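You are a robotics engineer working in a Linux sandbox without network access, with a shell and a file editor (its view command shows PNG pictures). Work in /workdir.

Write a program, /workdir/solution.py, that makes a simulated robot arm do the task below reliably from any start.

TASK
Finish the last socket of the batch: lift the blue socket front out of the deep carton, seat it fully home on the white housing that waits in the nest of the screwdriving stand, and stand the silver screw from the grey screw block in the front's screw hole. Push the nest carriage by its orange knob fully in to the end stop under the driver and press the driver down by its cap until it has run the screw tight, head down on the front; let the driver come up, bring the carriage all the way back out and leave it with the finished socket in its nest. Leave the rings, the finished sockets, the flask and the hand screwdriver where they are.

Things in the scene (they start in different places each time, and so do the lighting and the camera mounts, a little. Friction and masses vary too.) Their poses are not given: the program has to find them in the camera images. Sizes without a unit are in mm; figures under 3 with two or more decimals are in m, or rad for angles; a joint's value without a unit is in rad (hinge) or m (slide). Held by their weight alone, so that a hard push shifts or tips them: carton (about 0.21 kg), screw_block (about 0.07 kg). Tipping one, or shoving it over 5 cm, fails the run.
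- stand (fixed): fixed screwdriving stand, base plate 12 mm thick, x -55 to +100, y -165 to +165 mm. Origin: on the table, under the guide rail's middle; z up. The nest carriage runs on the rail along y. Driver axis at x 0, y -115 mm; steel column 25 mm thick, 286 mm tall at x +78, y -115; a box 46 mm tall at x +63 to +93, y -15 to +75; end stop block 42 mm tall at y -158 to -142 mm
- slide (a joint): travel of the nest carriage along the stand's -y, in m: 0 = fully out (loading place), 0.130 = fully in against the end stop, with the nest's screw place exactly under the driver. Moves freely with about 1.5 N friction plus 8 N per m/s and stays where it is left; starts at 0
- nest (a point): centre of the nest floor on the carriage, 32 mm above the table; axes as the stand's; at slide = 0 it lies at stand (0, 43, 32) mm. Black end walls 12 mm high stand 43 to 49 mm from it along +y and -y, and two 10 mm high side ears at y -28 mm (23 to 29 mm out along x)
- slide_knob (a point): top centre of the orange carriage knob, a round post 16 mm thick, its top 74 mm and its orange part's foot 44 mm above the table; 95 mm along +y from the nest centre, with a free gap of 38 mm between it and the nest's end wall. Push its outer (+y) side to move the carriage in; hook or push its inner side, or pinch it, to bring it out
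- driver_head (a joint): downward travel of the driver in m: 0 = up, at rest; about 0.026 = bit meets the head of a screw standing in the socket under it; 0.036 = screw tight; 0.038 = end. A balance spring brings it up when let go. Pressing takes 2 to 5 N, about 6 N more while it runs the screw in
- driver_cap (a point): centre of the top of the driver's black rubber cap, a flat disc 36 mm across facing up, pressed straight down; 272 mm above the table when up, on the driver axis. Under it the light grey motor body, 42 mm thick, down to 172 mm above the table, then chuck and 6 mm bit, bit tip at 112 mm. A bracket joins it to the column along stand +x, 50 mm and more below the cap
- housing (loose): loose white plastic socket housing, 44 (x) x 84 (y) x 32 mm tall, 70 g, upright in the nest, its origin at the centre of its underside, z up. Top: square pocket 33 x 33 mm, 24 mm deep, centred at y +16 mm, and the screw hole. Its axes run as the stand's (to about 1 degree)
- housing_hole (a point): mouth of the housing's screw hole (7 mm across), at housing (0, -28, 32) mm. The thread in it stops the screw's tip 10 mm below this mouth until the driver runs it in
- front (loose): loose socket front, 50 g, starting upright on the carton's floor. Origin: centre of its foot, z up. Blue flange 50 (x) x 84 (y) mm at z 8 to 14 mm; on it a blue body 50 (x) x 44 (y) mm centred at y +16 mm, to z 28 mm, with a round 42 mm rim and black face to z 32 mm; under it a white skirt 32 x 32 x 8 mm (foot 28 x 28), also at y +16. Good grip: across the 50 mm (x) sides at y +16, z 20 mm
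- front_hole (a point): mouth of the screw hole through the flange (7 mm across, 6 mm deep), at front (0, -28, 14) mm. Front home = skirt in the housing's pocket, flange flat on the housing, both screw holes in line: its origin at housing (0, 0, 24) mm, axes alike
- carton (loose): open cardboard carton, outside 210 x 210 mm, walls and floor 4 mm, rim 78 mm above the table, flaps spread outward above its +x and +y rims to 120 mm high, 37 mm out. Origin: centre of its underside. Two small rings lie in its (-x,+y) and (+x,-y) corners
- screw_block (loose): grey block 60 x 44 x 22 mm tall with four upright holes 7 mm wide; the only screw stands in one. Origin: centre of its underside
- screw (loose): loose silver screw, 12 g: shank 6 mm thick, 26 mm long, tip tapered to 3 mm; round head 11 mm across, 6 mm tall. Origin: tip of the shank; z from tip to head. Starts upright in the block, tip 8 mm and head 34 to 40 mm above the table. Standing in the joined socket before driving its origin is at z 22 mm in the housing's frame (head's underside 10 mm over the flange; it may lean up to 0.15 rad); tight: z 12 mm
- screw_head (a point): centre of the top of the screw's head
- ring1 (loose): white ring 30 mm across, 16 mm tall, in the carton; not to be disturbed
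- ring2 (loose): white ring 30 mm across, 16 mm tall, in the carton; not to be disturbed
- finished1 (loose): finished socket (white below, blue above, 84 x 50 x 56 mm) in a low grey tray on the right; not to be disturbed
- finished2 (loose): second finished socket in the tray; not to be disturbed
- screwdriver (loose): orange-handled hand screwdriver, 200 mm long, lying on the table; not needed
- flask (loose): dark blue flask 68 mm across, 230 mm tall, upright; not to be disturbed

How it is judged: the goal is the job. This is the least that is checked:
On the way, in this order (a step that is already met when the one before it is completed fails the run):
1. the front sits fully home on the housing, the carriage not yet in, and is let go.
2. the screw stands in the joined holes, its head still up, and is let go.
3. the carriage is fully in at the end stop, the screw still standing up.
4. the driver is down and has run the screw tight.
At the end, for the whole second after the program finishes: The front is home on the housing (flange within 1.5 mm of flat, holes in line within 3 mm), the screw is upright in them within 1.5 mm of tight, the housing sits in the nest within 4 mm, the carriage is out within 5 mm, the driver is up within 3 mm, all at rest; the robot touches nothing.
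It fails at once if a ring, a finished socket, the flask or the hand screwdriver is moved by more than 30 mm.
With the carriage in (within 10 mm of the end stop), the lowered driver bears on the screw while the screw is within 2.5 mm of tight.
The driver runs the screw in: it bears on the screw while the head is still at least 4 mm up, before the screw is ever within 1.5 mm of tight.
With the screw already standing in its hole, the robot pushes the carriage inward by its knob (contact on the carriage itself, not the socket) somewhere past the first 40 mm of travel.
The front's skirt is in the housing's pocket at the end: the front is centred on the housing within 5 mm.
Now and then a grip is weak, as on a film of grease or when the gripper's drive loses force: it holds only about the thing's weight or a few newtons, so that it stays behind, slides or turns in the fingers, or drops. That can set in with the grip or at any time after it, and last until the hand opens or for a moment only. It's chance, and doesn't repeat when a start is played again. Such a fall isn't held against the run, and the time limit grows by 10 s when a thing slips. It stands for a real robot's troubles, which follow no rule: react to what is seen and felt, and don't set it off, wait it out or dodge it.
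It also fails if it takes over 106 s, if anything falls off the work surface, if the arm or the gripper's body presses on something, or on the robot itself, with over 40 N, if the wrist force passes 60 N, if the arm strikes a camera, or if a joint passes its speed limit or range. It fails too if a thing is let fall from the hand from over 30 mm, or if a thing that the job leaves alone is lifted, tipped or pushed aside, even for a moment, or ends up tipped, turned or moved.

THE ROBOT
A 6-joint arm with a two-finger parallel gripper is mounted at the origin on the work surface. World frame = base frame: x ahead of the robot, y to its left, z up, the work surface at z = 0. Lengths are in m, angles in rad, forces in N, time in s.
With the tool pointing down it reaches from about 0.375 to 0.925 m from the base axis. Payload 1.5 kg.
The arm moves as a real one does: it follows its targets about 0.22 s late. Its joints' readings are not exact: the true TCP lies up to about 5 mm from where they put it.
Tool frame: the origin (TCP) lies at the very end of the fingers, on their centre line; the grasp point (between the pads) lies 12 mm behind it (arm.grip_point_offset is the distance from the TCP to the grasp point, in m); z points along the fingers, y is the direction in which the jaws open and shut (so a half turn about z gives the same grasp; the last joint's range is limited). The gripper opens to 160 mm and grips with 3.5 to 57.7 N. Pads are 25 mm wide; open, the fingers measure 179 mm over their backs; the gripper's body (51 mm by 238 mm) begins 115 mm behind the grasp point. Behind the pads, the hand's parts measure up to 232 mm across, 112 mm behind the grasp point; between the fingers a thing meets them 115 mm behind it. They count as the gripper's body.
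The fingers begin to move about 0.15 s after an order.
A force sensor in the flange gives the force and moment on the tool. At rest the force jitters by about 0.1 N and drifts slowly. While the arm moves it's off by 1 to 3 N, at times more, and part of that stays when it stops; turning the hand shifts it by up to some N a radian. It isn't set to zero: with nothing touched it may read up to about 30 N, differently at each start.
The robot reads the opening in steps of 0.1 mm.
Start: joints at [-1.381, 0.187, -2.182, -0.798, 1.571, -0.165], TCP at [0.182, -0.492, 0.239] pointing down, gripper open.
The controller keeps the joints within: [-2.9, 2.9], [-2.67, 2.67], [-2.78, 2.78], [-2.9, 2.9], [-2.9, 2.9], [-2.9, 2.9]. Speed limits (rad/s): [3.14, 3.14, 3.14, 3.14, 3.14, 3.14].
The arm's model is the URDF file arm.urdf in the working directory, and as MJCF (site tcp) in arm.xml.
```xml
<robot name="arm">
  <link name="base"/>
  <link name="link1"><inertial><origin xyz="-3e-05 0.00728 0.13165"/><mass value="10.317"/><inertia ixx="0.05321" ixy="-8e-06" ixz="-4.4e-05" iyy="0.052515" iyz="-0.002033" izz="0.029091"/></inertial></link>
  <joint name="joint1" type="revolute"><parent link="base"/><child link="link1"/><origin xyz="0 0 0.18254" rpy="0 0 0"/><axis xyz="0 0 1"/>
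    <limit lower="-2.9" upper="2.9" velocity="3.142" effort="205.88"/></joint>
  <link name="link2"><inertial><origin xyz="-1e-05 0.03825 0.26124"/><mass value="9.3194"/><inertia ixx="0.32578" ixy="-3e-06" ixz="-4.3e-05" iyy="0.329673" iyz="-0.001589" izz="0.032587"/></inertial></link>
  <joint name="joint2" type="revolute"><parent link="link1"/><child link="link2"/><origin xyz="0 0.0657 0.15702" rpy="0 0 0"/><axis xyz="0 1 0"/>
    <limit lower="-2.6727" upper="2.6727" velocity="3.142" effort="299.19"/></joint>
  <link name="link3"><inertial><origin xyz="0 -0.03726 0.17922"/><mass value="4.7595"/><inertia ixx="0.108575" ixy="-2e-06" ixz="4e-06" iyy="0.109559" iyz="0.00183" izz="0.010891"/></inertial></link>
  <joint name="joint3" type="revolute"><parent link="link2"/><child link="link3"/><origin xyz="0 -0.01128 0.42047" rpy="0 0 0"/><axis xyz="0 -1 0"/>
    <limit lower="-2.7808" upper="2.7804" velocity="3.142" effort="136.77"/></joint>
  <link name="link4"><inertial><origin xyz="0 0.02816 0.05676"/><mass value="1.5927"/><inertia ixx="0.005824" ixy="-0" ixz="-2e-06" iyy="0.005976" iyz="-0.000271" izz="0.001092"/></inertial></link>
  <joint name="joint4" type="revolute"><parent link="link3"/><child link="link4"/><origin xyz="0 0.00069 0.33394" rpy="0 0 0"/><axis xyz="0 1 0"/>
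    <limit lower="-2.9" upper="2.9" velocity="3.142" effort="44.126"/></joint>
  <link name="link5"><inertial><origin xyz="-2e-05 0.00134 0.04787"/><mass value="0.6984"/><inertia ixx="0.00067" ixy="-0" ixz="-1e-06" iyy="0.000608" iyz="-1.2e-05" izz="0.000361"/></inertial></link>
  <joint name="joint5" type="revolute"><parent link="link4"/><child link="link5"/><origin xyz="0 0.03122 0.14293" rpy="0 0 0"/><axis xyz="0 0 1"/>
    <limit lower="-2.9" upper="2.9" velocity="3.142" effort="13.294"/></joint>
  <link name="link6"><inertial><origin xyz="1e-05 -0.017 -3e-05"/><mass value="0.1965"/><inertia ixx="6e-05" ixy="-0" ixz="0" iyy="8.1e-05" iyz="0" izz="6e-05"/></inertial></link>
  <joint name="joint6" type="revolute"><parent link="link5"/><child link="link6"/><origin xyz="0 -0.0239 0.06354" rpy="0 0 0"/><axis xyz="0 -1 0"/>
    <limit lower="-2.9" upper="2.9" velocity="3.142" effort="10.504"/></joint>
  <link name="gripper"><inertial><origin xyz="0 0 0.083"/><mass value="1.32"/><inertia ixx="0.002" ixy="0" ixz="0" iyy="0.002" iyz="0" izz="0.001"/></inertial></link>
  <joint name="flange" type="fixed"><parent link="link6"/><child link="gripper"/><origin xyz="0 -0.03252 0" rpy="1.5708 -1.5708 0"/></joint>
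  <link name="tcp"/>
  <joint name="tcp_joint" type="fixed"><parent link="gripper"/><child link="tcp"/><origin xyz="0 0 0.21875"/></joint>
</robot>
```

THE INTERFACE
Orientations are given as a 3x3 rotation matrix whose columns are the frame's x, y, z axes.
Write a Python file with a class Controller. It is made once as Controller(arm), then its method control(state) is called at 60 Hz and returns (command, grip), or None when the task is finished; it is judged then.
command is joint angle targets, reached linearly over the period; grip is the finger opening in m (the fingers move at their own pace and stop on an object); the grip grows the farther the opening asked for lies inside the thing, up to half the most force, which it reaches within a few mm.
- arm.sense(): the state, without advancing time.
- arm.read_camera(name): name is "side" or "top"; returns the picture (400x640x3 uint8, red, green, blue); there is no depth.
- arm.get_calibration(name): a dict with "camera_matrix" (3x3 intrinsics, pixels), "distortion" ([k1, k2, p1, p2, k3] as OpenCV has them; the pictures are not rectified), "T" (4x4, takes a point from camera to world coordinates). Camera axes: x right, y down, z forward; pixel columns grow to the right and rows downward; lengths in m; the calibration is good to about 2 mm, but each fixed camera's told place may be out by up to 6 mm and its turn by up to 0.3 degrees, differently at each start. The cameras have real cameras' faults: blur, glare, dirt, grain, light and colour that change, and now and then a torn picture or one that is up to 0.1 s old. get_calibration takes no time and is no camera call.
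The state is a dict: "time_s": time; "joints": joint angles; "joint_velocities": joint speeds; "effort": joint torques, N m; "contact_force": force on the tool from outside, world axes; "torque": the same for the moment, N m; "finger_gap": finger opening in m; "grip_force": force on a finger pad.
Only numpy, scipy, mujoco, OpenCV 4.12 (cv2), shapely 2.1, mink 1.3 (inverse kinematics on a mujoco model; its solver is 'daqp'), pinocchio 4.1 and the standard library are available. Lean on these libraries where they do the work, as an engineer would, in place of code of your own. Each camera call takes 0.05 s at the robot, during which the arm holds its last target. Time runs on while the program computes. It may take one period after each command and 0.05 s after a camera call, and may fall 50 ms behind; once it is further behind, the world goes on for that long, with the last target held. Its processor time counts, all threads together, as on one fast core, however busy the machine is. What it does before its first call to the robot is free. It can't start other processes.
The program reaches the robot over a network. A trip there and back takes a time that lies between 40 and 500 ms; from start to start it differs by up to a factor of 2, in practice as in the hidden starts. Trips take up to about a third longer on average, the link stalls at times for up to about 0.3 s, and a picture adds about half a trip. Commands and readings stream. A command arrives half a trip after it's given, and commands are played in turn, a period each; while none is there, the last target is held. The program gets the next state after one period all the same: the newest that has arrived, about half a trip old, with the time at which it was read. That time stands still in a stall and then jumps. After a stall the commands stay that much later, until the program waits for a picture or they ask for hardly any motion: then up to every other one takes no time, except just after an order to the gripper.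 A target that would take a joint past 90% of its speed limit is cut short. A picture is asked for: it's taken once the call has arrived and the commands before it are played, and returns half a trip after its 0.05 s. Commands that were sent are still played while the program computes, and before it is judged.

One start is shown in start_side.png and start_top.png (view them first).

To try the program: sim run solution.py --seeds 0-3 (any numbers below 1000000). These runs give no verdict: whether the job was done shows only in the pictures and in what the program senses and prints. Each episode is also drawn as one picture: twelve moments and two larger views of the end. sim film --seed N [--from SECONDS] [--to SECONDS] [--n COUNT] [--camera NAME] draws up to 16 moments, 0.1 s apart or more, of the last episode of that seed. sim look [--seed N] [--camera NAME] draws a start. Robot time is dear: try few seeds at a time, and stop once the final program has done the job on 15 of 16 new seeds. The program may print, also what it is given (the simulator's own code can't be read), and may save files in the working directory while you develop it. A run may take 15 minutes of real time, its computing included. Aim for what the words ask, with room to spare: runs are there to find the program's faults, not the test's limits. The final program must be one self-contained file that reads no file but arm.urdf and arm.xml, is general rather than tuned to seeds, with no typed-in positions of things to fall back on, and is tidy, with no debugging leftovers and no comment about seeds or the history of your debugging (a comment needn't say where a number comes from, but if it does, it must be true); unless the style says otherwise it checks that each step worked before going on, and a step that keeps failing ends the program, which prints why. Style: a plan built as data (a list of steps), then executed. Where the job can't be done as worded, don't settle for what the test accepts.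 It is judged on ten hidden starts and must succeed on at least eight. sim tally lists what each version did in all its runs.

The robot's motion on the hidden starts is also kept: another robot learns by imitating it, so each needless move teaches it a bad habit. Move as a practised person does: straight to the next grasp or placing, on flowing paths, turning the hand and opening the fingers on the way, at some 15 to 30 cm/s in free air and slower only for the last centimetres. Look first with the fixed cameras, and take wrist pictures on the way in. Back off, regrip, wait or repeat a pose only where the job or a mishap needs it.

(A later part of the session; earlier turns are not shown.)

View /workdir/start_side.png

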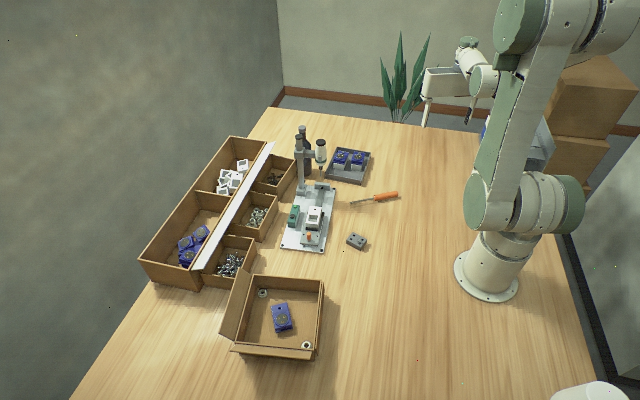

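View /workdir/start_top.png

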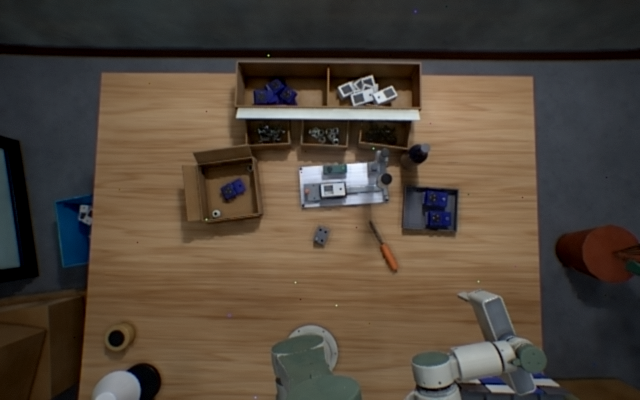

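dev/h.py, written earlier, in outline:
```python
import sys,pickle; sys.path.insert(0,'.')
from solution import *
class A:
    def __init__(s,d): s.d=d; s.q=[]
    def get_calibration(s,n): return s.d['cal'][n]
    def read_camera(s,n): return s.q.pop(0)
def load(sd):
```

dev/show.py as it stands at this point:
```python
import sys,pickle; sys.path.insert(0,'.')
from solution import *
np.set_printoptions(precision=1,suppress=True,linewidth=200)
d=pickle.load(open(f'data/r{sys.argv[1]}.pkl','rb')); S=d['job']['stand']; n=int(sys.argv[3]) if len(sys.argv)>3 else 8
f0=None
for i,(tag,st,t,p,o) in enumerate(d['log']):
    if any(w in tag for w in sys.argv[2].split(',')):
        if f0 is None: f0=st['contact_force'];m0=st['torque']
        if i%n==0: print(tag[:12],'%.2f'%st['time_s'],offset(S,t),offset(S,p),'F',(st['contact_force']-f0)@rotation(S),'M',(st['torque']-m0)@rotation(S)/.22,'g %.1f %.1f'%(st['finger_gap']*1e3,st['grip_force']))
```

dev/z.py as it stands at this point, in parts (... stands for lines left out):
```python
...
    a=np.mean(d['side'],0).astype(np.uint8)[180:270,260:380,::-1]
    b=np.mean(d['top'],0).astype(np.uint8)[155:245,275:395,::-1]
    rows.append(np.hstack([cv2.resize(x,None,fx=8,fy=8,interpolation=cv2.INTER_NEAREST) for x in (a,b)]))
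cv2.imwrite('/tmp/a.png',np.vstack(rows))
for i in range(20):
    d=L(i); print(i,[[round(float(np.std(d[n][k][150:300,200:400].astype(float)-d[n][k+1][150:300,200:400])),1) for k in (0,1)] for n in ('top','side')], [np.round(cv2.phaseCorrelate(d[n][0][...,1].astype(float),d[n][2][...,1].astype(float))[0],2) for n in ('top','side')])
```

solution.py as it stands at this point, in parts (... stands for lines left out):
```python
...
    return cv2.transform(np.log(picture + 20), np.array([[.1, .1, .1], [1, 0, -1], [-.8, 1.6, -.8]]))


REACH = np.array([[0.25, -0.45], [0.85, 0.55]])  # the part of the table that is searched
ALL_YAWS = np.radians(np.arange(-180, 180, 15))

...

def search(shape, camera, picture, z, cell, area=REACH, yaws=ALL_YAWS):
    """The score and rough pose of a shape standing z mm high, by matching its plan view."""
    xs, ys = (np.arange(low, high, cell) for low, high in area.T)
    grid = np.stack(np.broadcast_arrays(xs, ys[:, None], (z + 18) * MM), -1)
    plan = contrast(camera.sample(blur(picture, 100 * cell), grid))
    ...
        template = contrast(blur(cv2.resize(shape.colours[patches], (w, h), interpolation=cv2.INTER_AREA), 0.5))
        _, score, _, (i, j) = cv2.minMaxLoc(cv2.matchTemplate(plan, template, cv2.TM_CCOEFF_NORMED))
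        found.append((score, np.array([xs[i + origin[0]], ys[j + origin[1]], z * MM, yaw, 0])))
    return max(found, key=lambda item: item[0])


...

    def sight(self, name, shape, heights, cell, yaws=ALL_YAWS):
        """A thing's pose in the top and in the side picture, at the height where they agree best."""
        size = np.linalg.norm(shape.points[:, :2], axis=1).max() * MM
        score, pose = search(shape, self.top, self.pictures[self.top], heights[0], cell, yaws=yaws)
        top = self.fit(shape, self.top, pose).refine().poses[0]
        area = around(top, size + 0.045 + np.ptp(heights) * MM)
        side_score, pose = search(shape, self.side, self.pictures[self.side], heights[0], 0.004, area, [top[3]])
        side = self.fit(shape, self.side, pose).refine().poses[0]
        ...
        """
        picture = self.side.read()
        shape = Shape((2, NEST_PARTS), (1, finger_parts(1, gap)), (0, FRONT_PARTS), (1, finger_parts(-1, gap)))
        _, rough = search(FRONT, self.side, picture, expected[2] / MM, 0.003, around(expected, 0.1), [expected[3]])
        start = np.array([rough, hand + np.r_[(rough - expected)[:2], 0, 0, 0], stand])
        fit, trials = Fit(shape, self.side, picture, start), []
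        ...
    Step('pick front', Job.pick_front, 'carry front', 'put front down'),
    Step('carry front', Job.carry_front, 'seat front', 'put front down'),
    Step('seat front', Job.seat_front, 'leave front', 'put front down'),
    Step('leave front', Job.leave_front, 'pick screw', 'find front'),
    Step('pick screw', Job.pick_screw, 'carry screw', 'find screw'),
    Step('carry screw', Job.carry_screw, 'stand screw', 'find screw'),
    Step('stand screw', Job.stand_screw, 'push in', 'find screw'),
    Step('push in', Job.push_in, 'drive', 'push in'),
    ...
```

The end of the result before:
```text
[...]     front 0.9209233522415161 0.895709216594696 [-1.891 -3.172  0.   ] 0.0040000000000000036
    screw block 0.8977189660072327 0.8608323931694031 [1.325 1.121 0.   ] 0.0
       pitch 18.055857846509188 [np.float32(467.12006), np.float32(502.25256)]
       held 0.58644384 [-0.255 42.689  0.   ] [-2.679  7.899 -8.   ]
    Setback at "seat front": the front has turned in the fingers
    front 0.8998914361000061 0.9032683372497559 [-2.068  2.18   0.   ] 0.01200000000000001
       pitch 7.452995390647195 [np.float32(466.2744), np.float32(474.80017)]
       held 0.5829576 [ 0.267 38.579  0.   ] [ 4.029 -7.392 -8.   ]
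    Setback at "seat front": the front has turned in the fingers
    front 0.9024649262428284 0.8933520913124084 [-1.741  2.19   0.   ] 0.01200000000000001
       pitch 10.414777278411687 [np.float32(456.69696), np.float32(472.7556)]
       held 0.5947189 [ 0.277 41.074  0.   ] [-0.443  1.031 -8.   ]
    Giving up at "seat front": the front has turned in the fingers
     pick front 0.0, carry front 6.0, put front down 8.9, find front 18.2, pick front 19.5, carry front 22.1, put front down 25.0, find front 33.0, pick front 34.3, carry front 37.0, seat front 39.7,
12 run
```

```bash
cd /workdir; python - <<'E'
s=open('solution.py').read()
def rep(a,b):
    global s
    assert a in s,a
    s=s.replace(a,b)
def between(a,b,new):
    global s
    i=s.index(a); j=s.index(b,i) if b else len(s); s=s[:i]+new+s[j:]
between("    xs, ys = (np.arange","    return max(found",'''    pad = int(np.ceil((np.linalg.norm(shape.points[:, :2], axis=1).max() + 15) * MM / cell))
    nx, ny = np.int32((area[1] - area[0]) / cell) + 1
    xs, ys = (low + cell * np.arange(-pad, n + pad) for low, n in zip(area[0], (nx, ny)))
    grid = np.stack(np.broadcast_arrays(xs, ys[:, None], (z + 18) * MM), -1)
    plan = contrast(camera.sample(blur(picture, 100 * cell), grid))
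    found = []
    for yaw in yaws:
        flat = place(np.array([0, 0, 0, yaw, 0]), shape.points)[:, :2] / cell
        origin = np.int32(np.ceil(15 * MM / cell - flat.min(0)))
        w, h = origin + np.int32(np.ceil(15 * MM / cell + flat.max(0))) + 1
        patches = shape.paint((4 * h, 4 * w), (flat + origin) * 4 + 1.5, shape.normals[:, 2] > 0)
        template = contrast(blur(cv2.resize(shape.colours[patches], (w, h), interpolation=cv2.INTER_AREA), 0.5))
        window = plan[pad - origin[1]:, pad - origin[0]:][:ny + h - 1, :nx + w - 1]
        _, score, _, (i, j) = cv2.minMaxLoc(cv2.matchTemplate(window, template, cv2.TM_CCOEFF_NORMED))
        found.append((score, np.array([xs[pad + i], ys[pad + j], z * MM, yaw, 0])))
''')
rep("REACH = np.array([[0.25, -0.45], [0.85, 0.55]])","REACH = np.array([[0.33, -0.33], [0.78, 0.48]])")
rep("        size = np.linalg.norm(shape.points[:, :2], axis=1).max() * MM\n","")
rep("around(top, size + 0.045 + np.ptp(heights) * MM)","around(top, 0.03 + np.ptp(heights) * MM)")
rep("around(expected, 0.1)","around(expected, 0.018)")
open('solution.py','w').write(s)
E
cat > dev/h5.py <<'E'
from h import *
for sd in sys.argv[1:]:
    d,a,e=load(sd); S=e.find_stand()
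    tag,n,pic,st,k=d['pics'][2]; T=d['log'][k-1][2]; a.q=[pic]
    ex=at_height(shifted(T,y=3),79); f=e.front_in_fingers(ex,T,50,S); print(sd,f.match,offset(ex,f.poses[0]),offset(T,f.poses[1]),offset(f.poses[1],f.poses[0]))
E
python dev/h5.py 10 11 12 13 14 15 16 17 18 19 20 21 | grep -v stand; python dev/show.py 11 'pick screw,carry screw,stand screw' 10 | sed -n 14,56p;  python dev/show.py 13 'pick screw,carry screw' 3 | sed -n 52,82p; sim film --seed 11 --from 14 --to 23 --n 9
python - <<'E'
import pickle,cv2,numpy as np
d=pickle.load(open('data/r11.pkl','rb'))
P=[p for p in d['pics'] if p[0] in('','find screw','pick screw')]
cv2.imwrite('/tmp/a.png',np.vstack([np.hstack([cv2.resize(p[2][160:260,275:375],None,fx=6,fy=6,interpolation=cv2.INTER_CUBIC) for p in P if p[1]==n][:3]) for n in ('top','side')])[...,::-1])
E
```

View /tmp/a.png

```text
   pitch 2.581382636517437 [np.float32(62.278744), np.float32(62.2792)]
10 0.941694 [-2.1  0.5  0. ] [-1.3  1.5  0. ] [-0.9  2.  -8. ]
   pitch -0.33170354244495764 [np.float32(119.55849), np.float32(119.34117)]
11 0.8275347 [0.2 0.  0. ] [ 0.3 -1.8  0. ] [-0.2  4.8 -8. ]
   pitch 1.30404232573523 [np.float32(144.3183), np.float32(143.43579)]
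12 0.8666029 [ 0.3 -0.6  0. ] [0.3 5.6 0. ] [-0.  -3.2 -8. ]
   pitch -0.3971781964863067 [np.float32(76.0389), np.float32(75.76059)]
13 0.9271813 [ 0.6 -0.4  0. ] [0.2 1.4 0. ] [ 0.4  1.2 -8. ]
   pitch -0.26688731952080397 [np.float32(78.14116), np.float32(77.78252)]
14 0.8260152 [ 1.1 -0.8  0. ] [ 1.4 -3.3  0. ] [-0.2  5.5 -8. ]
   pitch 1.213558944955452 [np.float32(90.21549), np.float32(90.1637)]
15 0.82367605 [-2.5 -0.2  0. ] [-1.7  3.   0. ] [-0.7 -0.2 -8. ]
   pitch 1.7028754218849775 [np.float32(109.40115), np.float32(109.37265)]
16 0.8118212 [ 1.8 -0.7  0. ] [  3.  -10.1   0. ] [-1.2 12.5 -8. ]
   pitch 0.1779215650971731 [np.float32(110.51778), np.float32(110.51798)]
17 0.9444399 [-2.7 -0.1  0. ] [-3.2 -0.3  0. ] [ 0.5  3.2 -8. ]
   pitch 0.7315384324349095 [np.float32(135.83472), np.float32(136.37903)]
18 0.87638175 [-1.2  0.5  0. ] [ 1.1 -0.4  0. ] [-2.3  3.9 -8. ]
   pitch 1.3946841957479945 [np.float32(70.21787), np.float32(70.174965)]
19 0.90741354 [5.7 2.4 0. ] [3.4 6.9 0. ] [ 2.3 -1.5 -8. ]
   pitch 0.41320047092633816 [np.float32(125.86105), np.float32(126.15609)]
20 0.8619493 [2.2 1.  0. ] [ 3.1 -7.   0. ] [-0.9 11.  -8. ]
   pitch 3.8382327040663644 [np.float32(212.7081), np.float32(213.42291)]
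21 0.8589785 [-1.6  1.6  0. ] [-0.9  2.9  0. ] [-0.7  1.8 -8. ]
pick screw 14.75 [-179.7   88.6   30. ] [-176.9   88.3   32.1] F [ 1.9  0.3 -7. ] M [ 0.1 -2.9  0.1] g 30.0 0.0
pick screw 14.90 [-179.7   88.6   30. ] [-178.2   88.5   31.2] F [ 1.8  0.3 -6.6] M [ 0.1 -2.9  0.1] g 17.5 0.0
carry screw 15.07 [-179.7   88.6   33.2] [-178.5   88.6   30.9] F [ 2.1 -0.5 -4.9] M [ 0.1 -3.3  0.1] g 9.6 28.8
carry screw 15.11 [-179.7   88.6   55.4] [-178.5   88.6   30.8] F [ 2.4 -0.4 -4.6] M [ 0.1 -3.4  0.1] g 9.6 28.8
carry screw 15.43 [-176.7   87.4   93. ] [-180.    88.7   30.6] F [ 2.1  0.  -7.6] M [ 0.2 -3.1  0.1] g 10.2 9.4
carry screw 15.59 [-160.    80.6  115.5] [-181.3   88.6   35.3] F [ 2.4 -0.5 -9.4] M [ 0.1 -3.1  0.1] g 10.2 9.4
carry screw 15.76 [-125.6   66.5  122. ] [-181.6   88.6   58.4] F [ 0.7 -2.3 -8.3] M [ 0.2 -2.9  0.1] g 10.2 9.4
carry screw 15.93 [-82.5  48.8 122. ] [-175.8   87.4   92. ] F [ 1.6 -1.  -7.5] M [ 0.2 -2.6  0.1] g 10.2 9.4
carry screw 16.07 [-40.   31.4 122. ] [-160.3   81.5  111.9] F [ 0.4  1.  -6.8] M [ 0.3 -2.4  0.1] g 10.2 9.4
carry screw 16.26 [-10.5  19.3 121.4] [-124.8   66.8  120.2] F [ 2.9 -1.8 -9.1] M [ 0.1 -2.7  0.1] g 10.2 9.4
carry screw 16.43 [ -0.4  15.2 110.5] [-84.   50.1 121. ] F [-0.   0.7 -7.2] M [ 0.2 -2.9  0. ] g 10.2 9.4
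carry screw 16.58 [ 0.  15.  99.6] [-45.7  34.2 120.8] F [ 3.1 -0.8 -8.1] M [ 0.  -3.2  0.1] g 10.2 9.4
stand screw 16.75 [ 0.  15.  96.9] [-17.2  22.4 119.2] F [ 1.5 -0.8 -7.3] M [-0.  -3.3  0.1] g 10.2 9.4
stand screw 16.92 [ 0.  15.  95.7] [ -6.7  17.6 108.5] F [ 1.8 -0.  -8.1] M [ 0.1 -3.   0.1] g 10.2 9.4
stand screw 17.09 [ 0.  15.  94.6] [-3.2 16.1 98.7] F [ 1.8 -0.3 -8.3] M [ 0.1 -2.9  0.1] g 10.2 9.4
stand screw 17.26 [ 0.  15.  93.6] [-0.9 15.4 96.9] F [ 1.  -0.7 -7.9] M [ 0.2 -2.9  0. ] g 10.2 9.4
stand screw 17.43 [ 0.  15.  92.8] [-0.2 15.1 95.9] F [ 1.3 -0.7 -7.8] M [ 0.1 -3.   0.1] g 10.2 9.4
stand screw 17.58 [ 0.  15.  91.6] [-0.1 15.  94.6] F [ 2.1 -0.1 -8. ] M [ 0.2 -2.9  0.1] g 10.2 9.4
stand screw 17.76 [ 0.  15.  90.5] [ 0.  15.  93.6] F [ 2.5 -0.3 -7.6] M [ 0.2 -2.9  0.1] g 10.2 9.4
stand screw 17.92 [ 0.  15.  89.6] [ 0.2 15.  92.8] F [ 1.7 -0.3 -7.2] M [ 0.1 -2.9  0.1] g 10.2 9.4
stand screw 18.08 [ 0.  15.  88.5] [ 0.3 14.9 91.7] F [ 2.  -0.5 -7.7] M [ 0.1 -2.9  0.1] g 10.2 9.4
stand screw 18.25 [ 0.  15.  87.5] [ 0.4 15.  90.7] F [ 2.1 -0.2 -8.1] M [ 0.2 -2.9  0.1] g 10.2 9.4
stand screw 18.43 [ 0.  15.  86.5] [ 0.4 14.9 89.7] F [ 1.8 -0.5 -7.7] M [ 0.1 -2.9  0.1] g 10.2 9.4
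stand screw 18.54 [ 0.  15.  85.4] [ 0.2 15.  88.7] F [ 1.9 -0.8 -6.9] M [ 0.2 -2.9  0.1] g 10.2 9.4
stand screw 18.76 [ 0.  15.  84.8] [ 0.1 15.  87.4] F [ 1.9  0.3 -7. ] M [ 0.2 -3.   0.1] g 10.2 9.4
stand screw 18.92 [ 0.  15.  83.6] [ 0.1 15.  86.4] F [ 2.1  0.  -7. ] M [ 0.2 -3.   0. ] g 10.2 9.4
stand screw 19.09 [ 0.  15.  82.5] [ 0.  15.  85.4] F [ 1.5 -0.4 -7.5] M [ 0.2 -2.9  0.1] g 10.2 9.4
stand screw 19.26 [ 0.  15.  81.3] [ 0.  15.  84.3] F [ 2.1 -0.3 -7.5] M [ 0.2 -3.   0.1] g 10.2 9.4
stand screw 19.42 [ 0.  15.  80.1] [ 0.  15.  83.2] F [ 1.8  0.2 -7.4] M [ 0.2 -3.   0.1] g 10.2 9.4
stand screw 19.59 [ 0. 15. 79.] [ 0. 15. 82.] F [ 2.1 -0.5 -7.3] M [ 0.2 -3.   0.1] g 10.2 9.4
stand screw 19.76 [ 0.  15.  77.8] [ 0.  15.  80.8] F [ 2.  -0.7 -7.7] M [ 0.3 -3.   0. ] g 10.2 9.4
stand screw 19.93 [ 0.  15.  76.6] [ 0.  15.  79.6] F [ 2.  -1.1 -7.1] M [ 0.2 -2.9  0.1] g 10.2 9.4
stand screw 20.09 [ 0.  15.  75.5] [ 0.  15.  78.5] F [ 2.  -1.  -7.5] M [ 0.3 -2.9  0.1] g 10.2 9.4
stand screw 20.26 [ 0.  15.  74.3] [ 0.  15.  77.3] F [ 2.1 -0.  -7.2] M [ 0.3 -3.   0.1] g 10.2 9.4
stand screw 20.42 [ 0.  15.  73.5] [ 0.  15.  76.2] F [ 2.  -0.6 -8. ] M [ 0.3 -3.   0. ] g 10.2 9.4
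stand screw 20.59 [ 0.  15.  73.5] [ 0.4 14.9 75.3] F [ 1.8 -0.6 -6.5] M [ 0.1 -2.9  0. ] g 10.2 9.4
stand screw 20.76 [ 0.  15.  73.5] [ 0.2 14.9 74.1] F [ 1.7 -0.3 -6.6] M [ 0.1 -3.   0. ] g 10.2 9.4
pick screw 24.99 [-335.7 -441.4  236.9] [-337.7 -447.7  238.3] F [ 2.4 -0.7 -8.4] M [ 0.1 -2.7  0.3] g 30.0 0.0
pick screw 25.14 [-329.8 -424.3  233. ] [-337.8 -447.8  238.3] F [ 2.7 -0.7 -8. ] M [ 0.1 -2.7  0.3] g 30.0 0.0
pick screw 25.32 [-316.9 -386.7  224.6] [-336.2 -441.5  236.4] F [ 1.5 -2.3 -7.8] M [-0.1 -2.6  0.2] g 30.0 0.0
pick screw 25.49 [-302.3 -344.1  215. ] [-329.6 -423.9  233. ] F [ 0.4 -3.9 -7.5] M [-0.3 -2.6  0.2] g 30.0 0.0
pick screw 25.66 [-287.6 -301.5  205.4] [-317.3 -389.5  225.4] F [ 1.6 -0.8 -8.1] M [-0.1 -2.7  0.2] g 30.0 0.0
pick screw 25.81 [-273.  -259.   195.8] [-304.3 -352.8  217.4] F [ 2.3 -0.2 -7.3] M [ 0.  -2.8  0.2] g 30.0 0.0
pick screw 15.75 [-203.4  122.1   30. ] [-201.   122.1   32. ] F [-0.6  0.5 -2.6] M [-0.   1.1  0. ] g 30.0 0.0
pick screw 15.79 [-203.4  122.1   30. ] [-201.4  122.1   31.7] F [-0.4  0.6 -2.3] M [ 0.1  1.1 -0.1] g 28.5 0.0
pick screw 15.85 [-203.4  122.1   30. ] [-201.9  122.1   31.3] F [-0.7  0.5 -2.2] M [0.1 1.  0. ] g 20.4 0.0
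pick screw 15.90 [-203.4  122.1   30. ] [-202.2  122.1   31.1] F [-0.6  0.8 -2.1] M [0.1 0.9 0. ] g 11.2 0.1
carry screw 15.94 [-203.4  122.1   30.1] [-202.3  122.1   31. ] F [-0.9  0.5 -1.2] M [0.1 0.9 0. ] g 9.6 28.9
carry screw 16.00 [-203.4  122.1   30.8] [-202.3  122.1   30.9] F [-0.8  0.8 -0.7] M [0.1 0.8 0. ] g 9.6 28.8
carry screw 16.06 [-203.4  122.1   33.2] [-202.3  122.1   30.8] F [-0.7  0.9 -0.1] M [0.1 0.7 0. ] g 9.6 28.8
carry screw 16.10 [-203.4  122.1   37.5] [-202.3  122.1   30.8] F [-0.3  0.7  0.5] M [ 0.1  0.6 -0. ] g 9.6 28.8
carry screw 16.16 [-203.4  122.1   43.8] [-202.9  122.1   30.4] F [-0.5 -0.  -1.7] M [ 0.1  1.2 -0. ] g 10.5 5.0
carry screw 16.21 [-203.4  122.1   52.1] [-203.2  122.1   30.2] F [-0.7  0.6 -1.8] M [ 0.   1.2 -0. ] g 10.7 1.7
carry screw 16.25 [-203.4  122.1   62.5] [-203.3  122.1   30.3] F [-1.   0.1 -2. ] M [ 0.  1. -0.] g 10.8 1.4
carry screw 16.31 [-203.2  121.9   74.4] [-204.   122.    30.2] F [-1.   0.8 -3.9] M [ 0.   1.  -0.1] g 10.8 1.4
carry screw 16.35 [-202.1  121.3   86.1] [-204.7  122.    31.1] F [-1.   0.3 -4.1] M [-0.   0.9  0. ] g 10.8 1.4
carry screw 16.41 [-199.6  120.    96.1] [-205.   122.    34.3] F [-1.   0.5 -4.1] M [ 0.1  0.9 -0. ] g 10.8 1.4
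carry screw 16.45 [-195.9  118.1  104.1] [-205.1  122.    38.1] F [-0.7  1.3 -3.8] M [-0.  1. -0.] g 10.7 1.4
carry screw 16.50 [-191.1  115.5  110.4] [-205.3  122.    44.2] F [-1.   1.5 -3.6] M [-0.  1. -0.] g 7.3 0.0
carry screw 16.55 [-186.4  113.1  114.3] [-205.4  122.    52.1] F [-1.5  0.5 -3.2] M [-0.   1.1 -0. ] g 4.5 0.0
carry screw 16.60 [-182.8  111.2  116.5] [-205.1  122.    61.7] F [-1.4  0.6 -3.7] M [-0.  1.  0.] g 3.5 0.0
carry screw 16.66 [-180.6  110.1  117.6] [-204.3  122.    73.9] F [-1.8  1.9 -1.5] M [ 0.2  1.4 -0. ] g 3.1 0.0
carry screw 16.70 [-180.2  109.8  117.8] [-202.7  121.5   82.4] F [-0.6  0.8 -1.9] M [ 0.1  1.3 -0. ] g 3.0 0.0
pick screw 20.16 [-405.  -448.8  238.3] [-398.6 -430.   236.2] F [-3.8 -1.4 -1.5] M [-0.3  1.5 -0.9] g 30.0 0.0
pick screw 20.84 [-404.7 -447.8  238.1] [-404.8 -448.5  238.3] F [-1.  -0.4 -2.9] M [-0.1  1.4 -1. ] g 30.0 0.0
pick screw 20.89 [-403.6 -444.7  237.5] [-404.9 -448.6  238.3] F [-1.2 -0.5 -2.6] M [-0.1  1.4 -1. ] g 30.0 0.0
pick screw 20.94 [-402.2 -440.7  236.6] [-404.9 -448.6  238.3] F [-0.8 -0.3 -2.5] M [-0.1  1.4 -1. ] g 30.0 0.0
pick screw 21.00 [-400.7 -436.7  235.7] [-404.9 -448.7  238.3] F [-1.1 -0.9 -2.7] M [-0.1  1.4 -1. ] g 30.0 0.0
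pick screw 21.04 [-399.1 -432.1  234.7] [-404.9 -448.7  238.3] F [-1.  -0.7 -2.7] M [-0.1  1.4 -1. ] g 30.0 0.0
pick screw 21.10 [-396.6 -425.   233.2] [-404.9 -448.6  238.3] F [-1.  -0.5 -2.6] M [-0.1  1.4 -1. ] g 30.0 0.0
pick screw 21.15 [-393.1 -415.2  231.1] [-405.  -448.2  238.1] F [-1.6 -1.5 -2.3] M [-0.5  1.6 -0.9] g 30.0 0.0
pick screw 21.19 [-389.2 -403.9  228.6] [-404.7 -446.7  237.6] F [-1.3 -1.1 -2.2] M [-0.4  1.5 -0.9] g 30.0 0.0
pick screw 21.23 [-384.8 -391.5  225.9] [-403.9 -444.4  236.9] F [-0.8 -0.7 -2.2] M [-0.2  1.4 -0.9] g 30.0 0.0
pick screw 21.30 [-380.3 -378.8  223.2] [-402.5 -439.9  235.9] F [-1.2 -0.1 -2.7] M [-0.2  1.5 -0.9] g 30.0 0.0
picture: /workdir/pics/part_0_11.png
```

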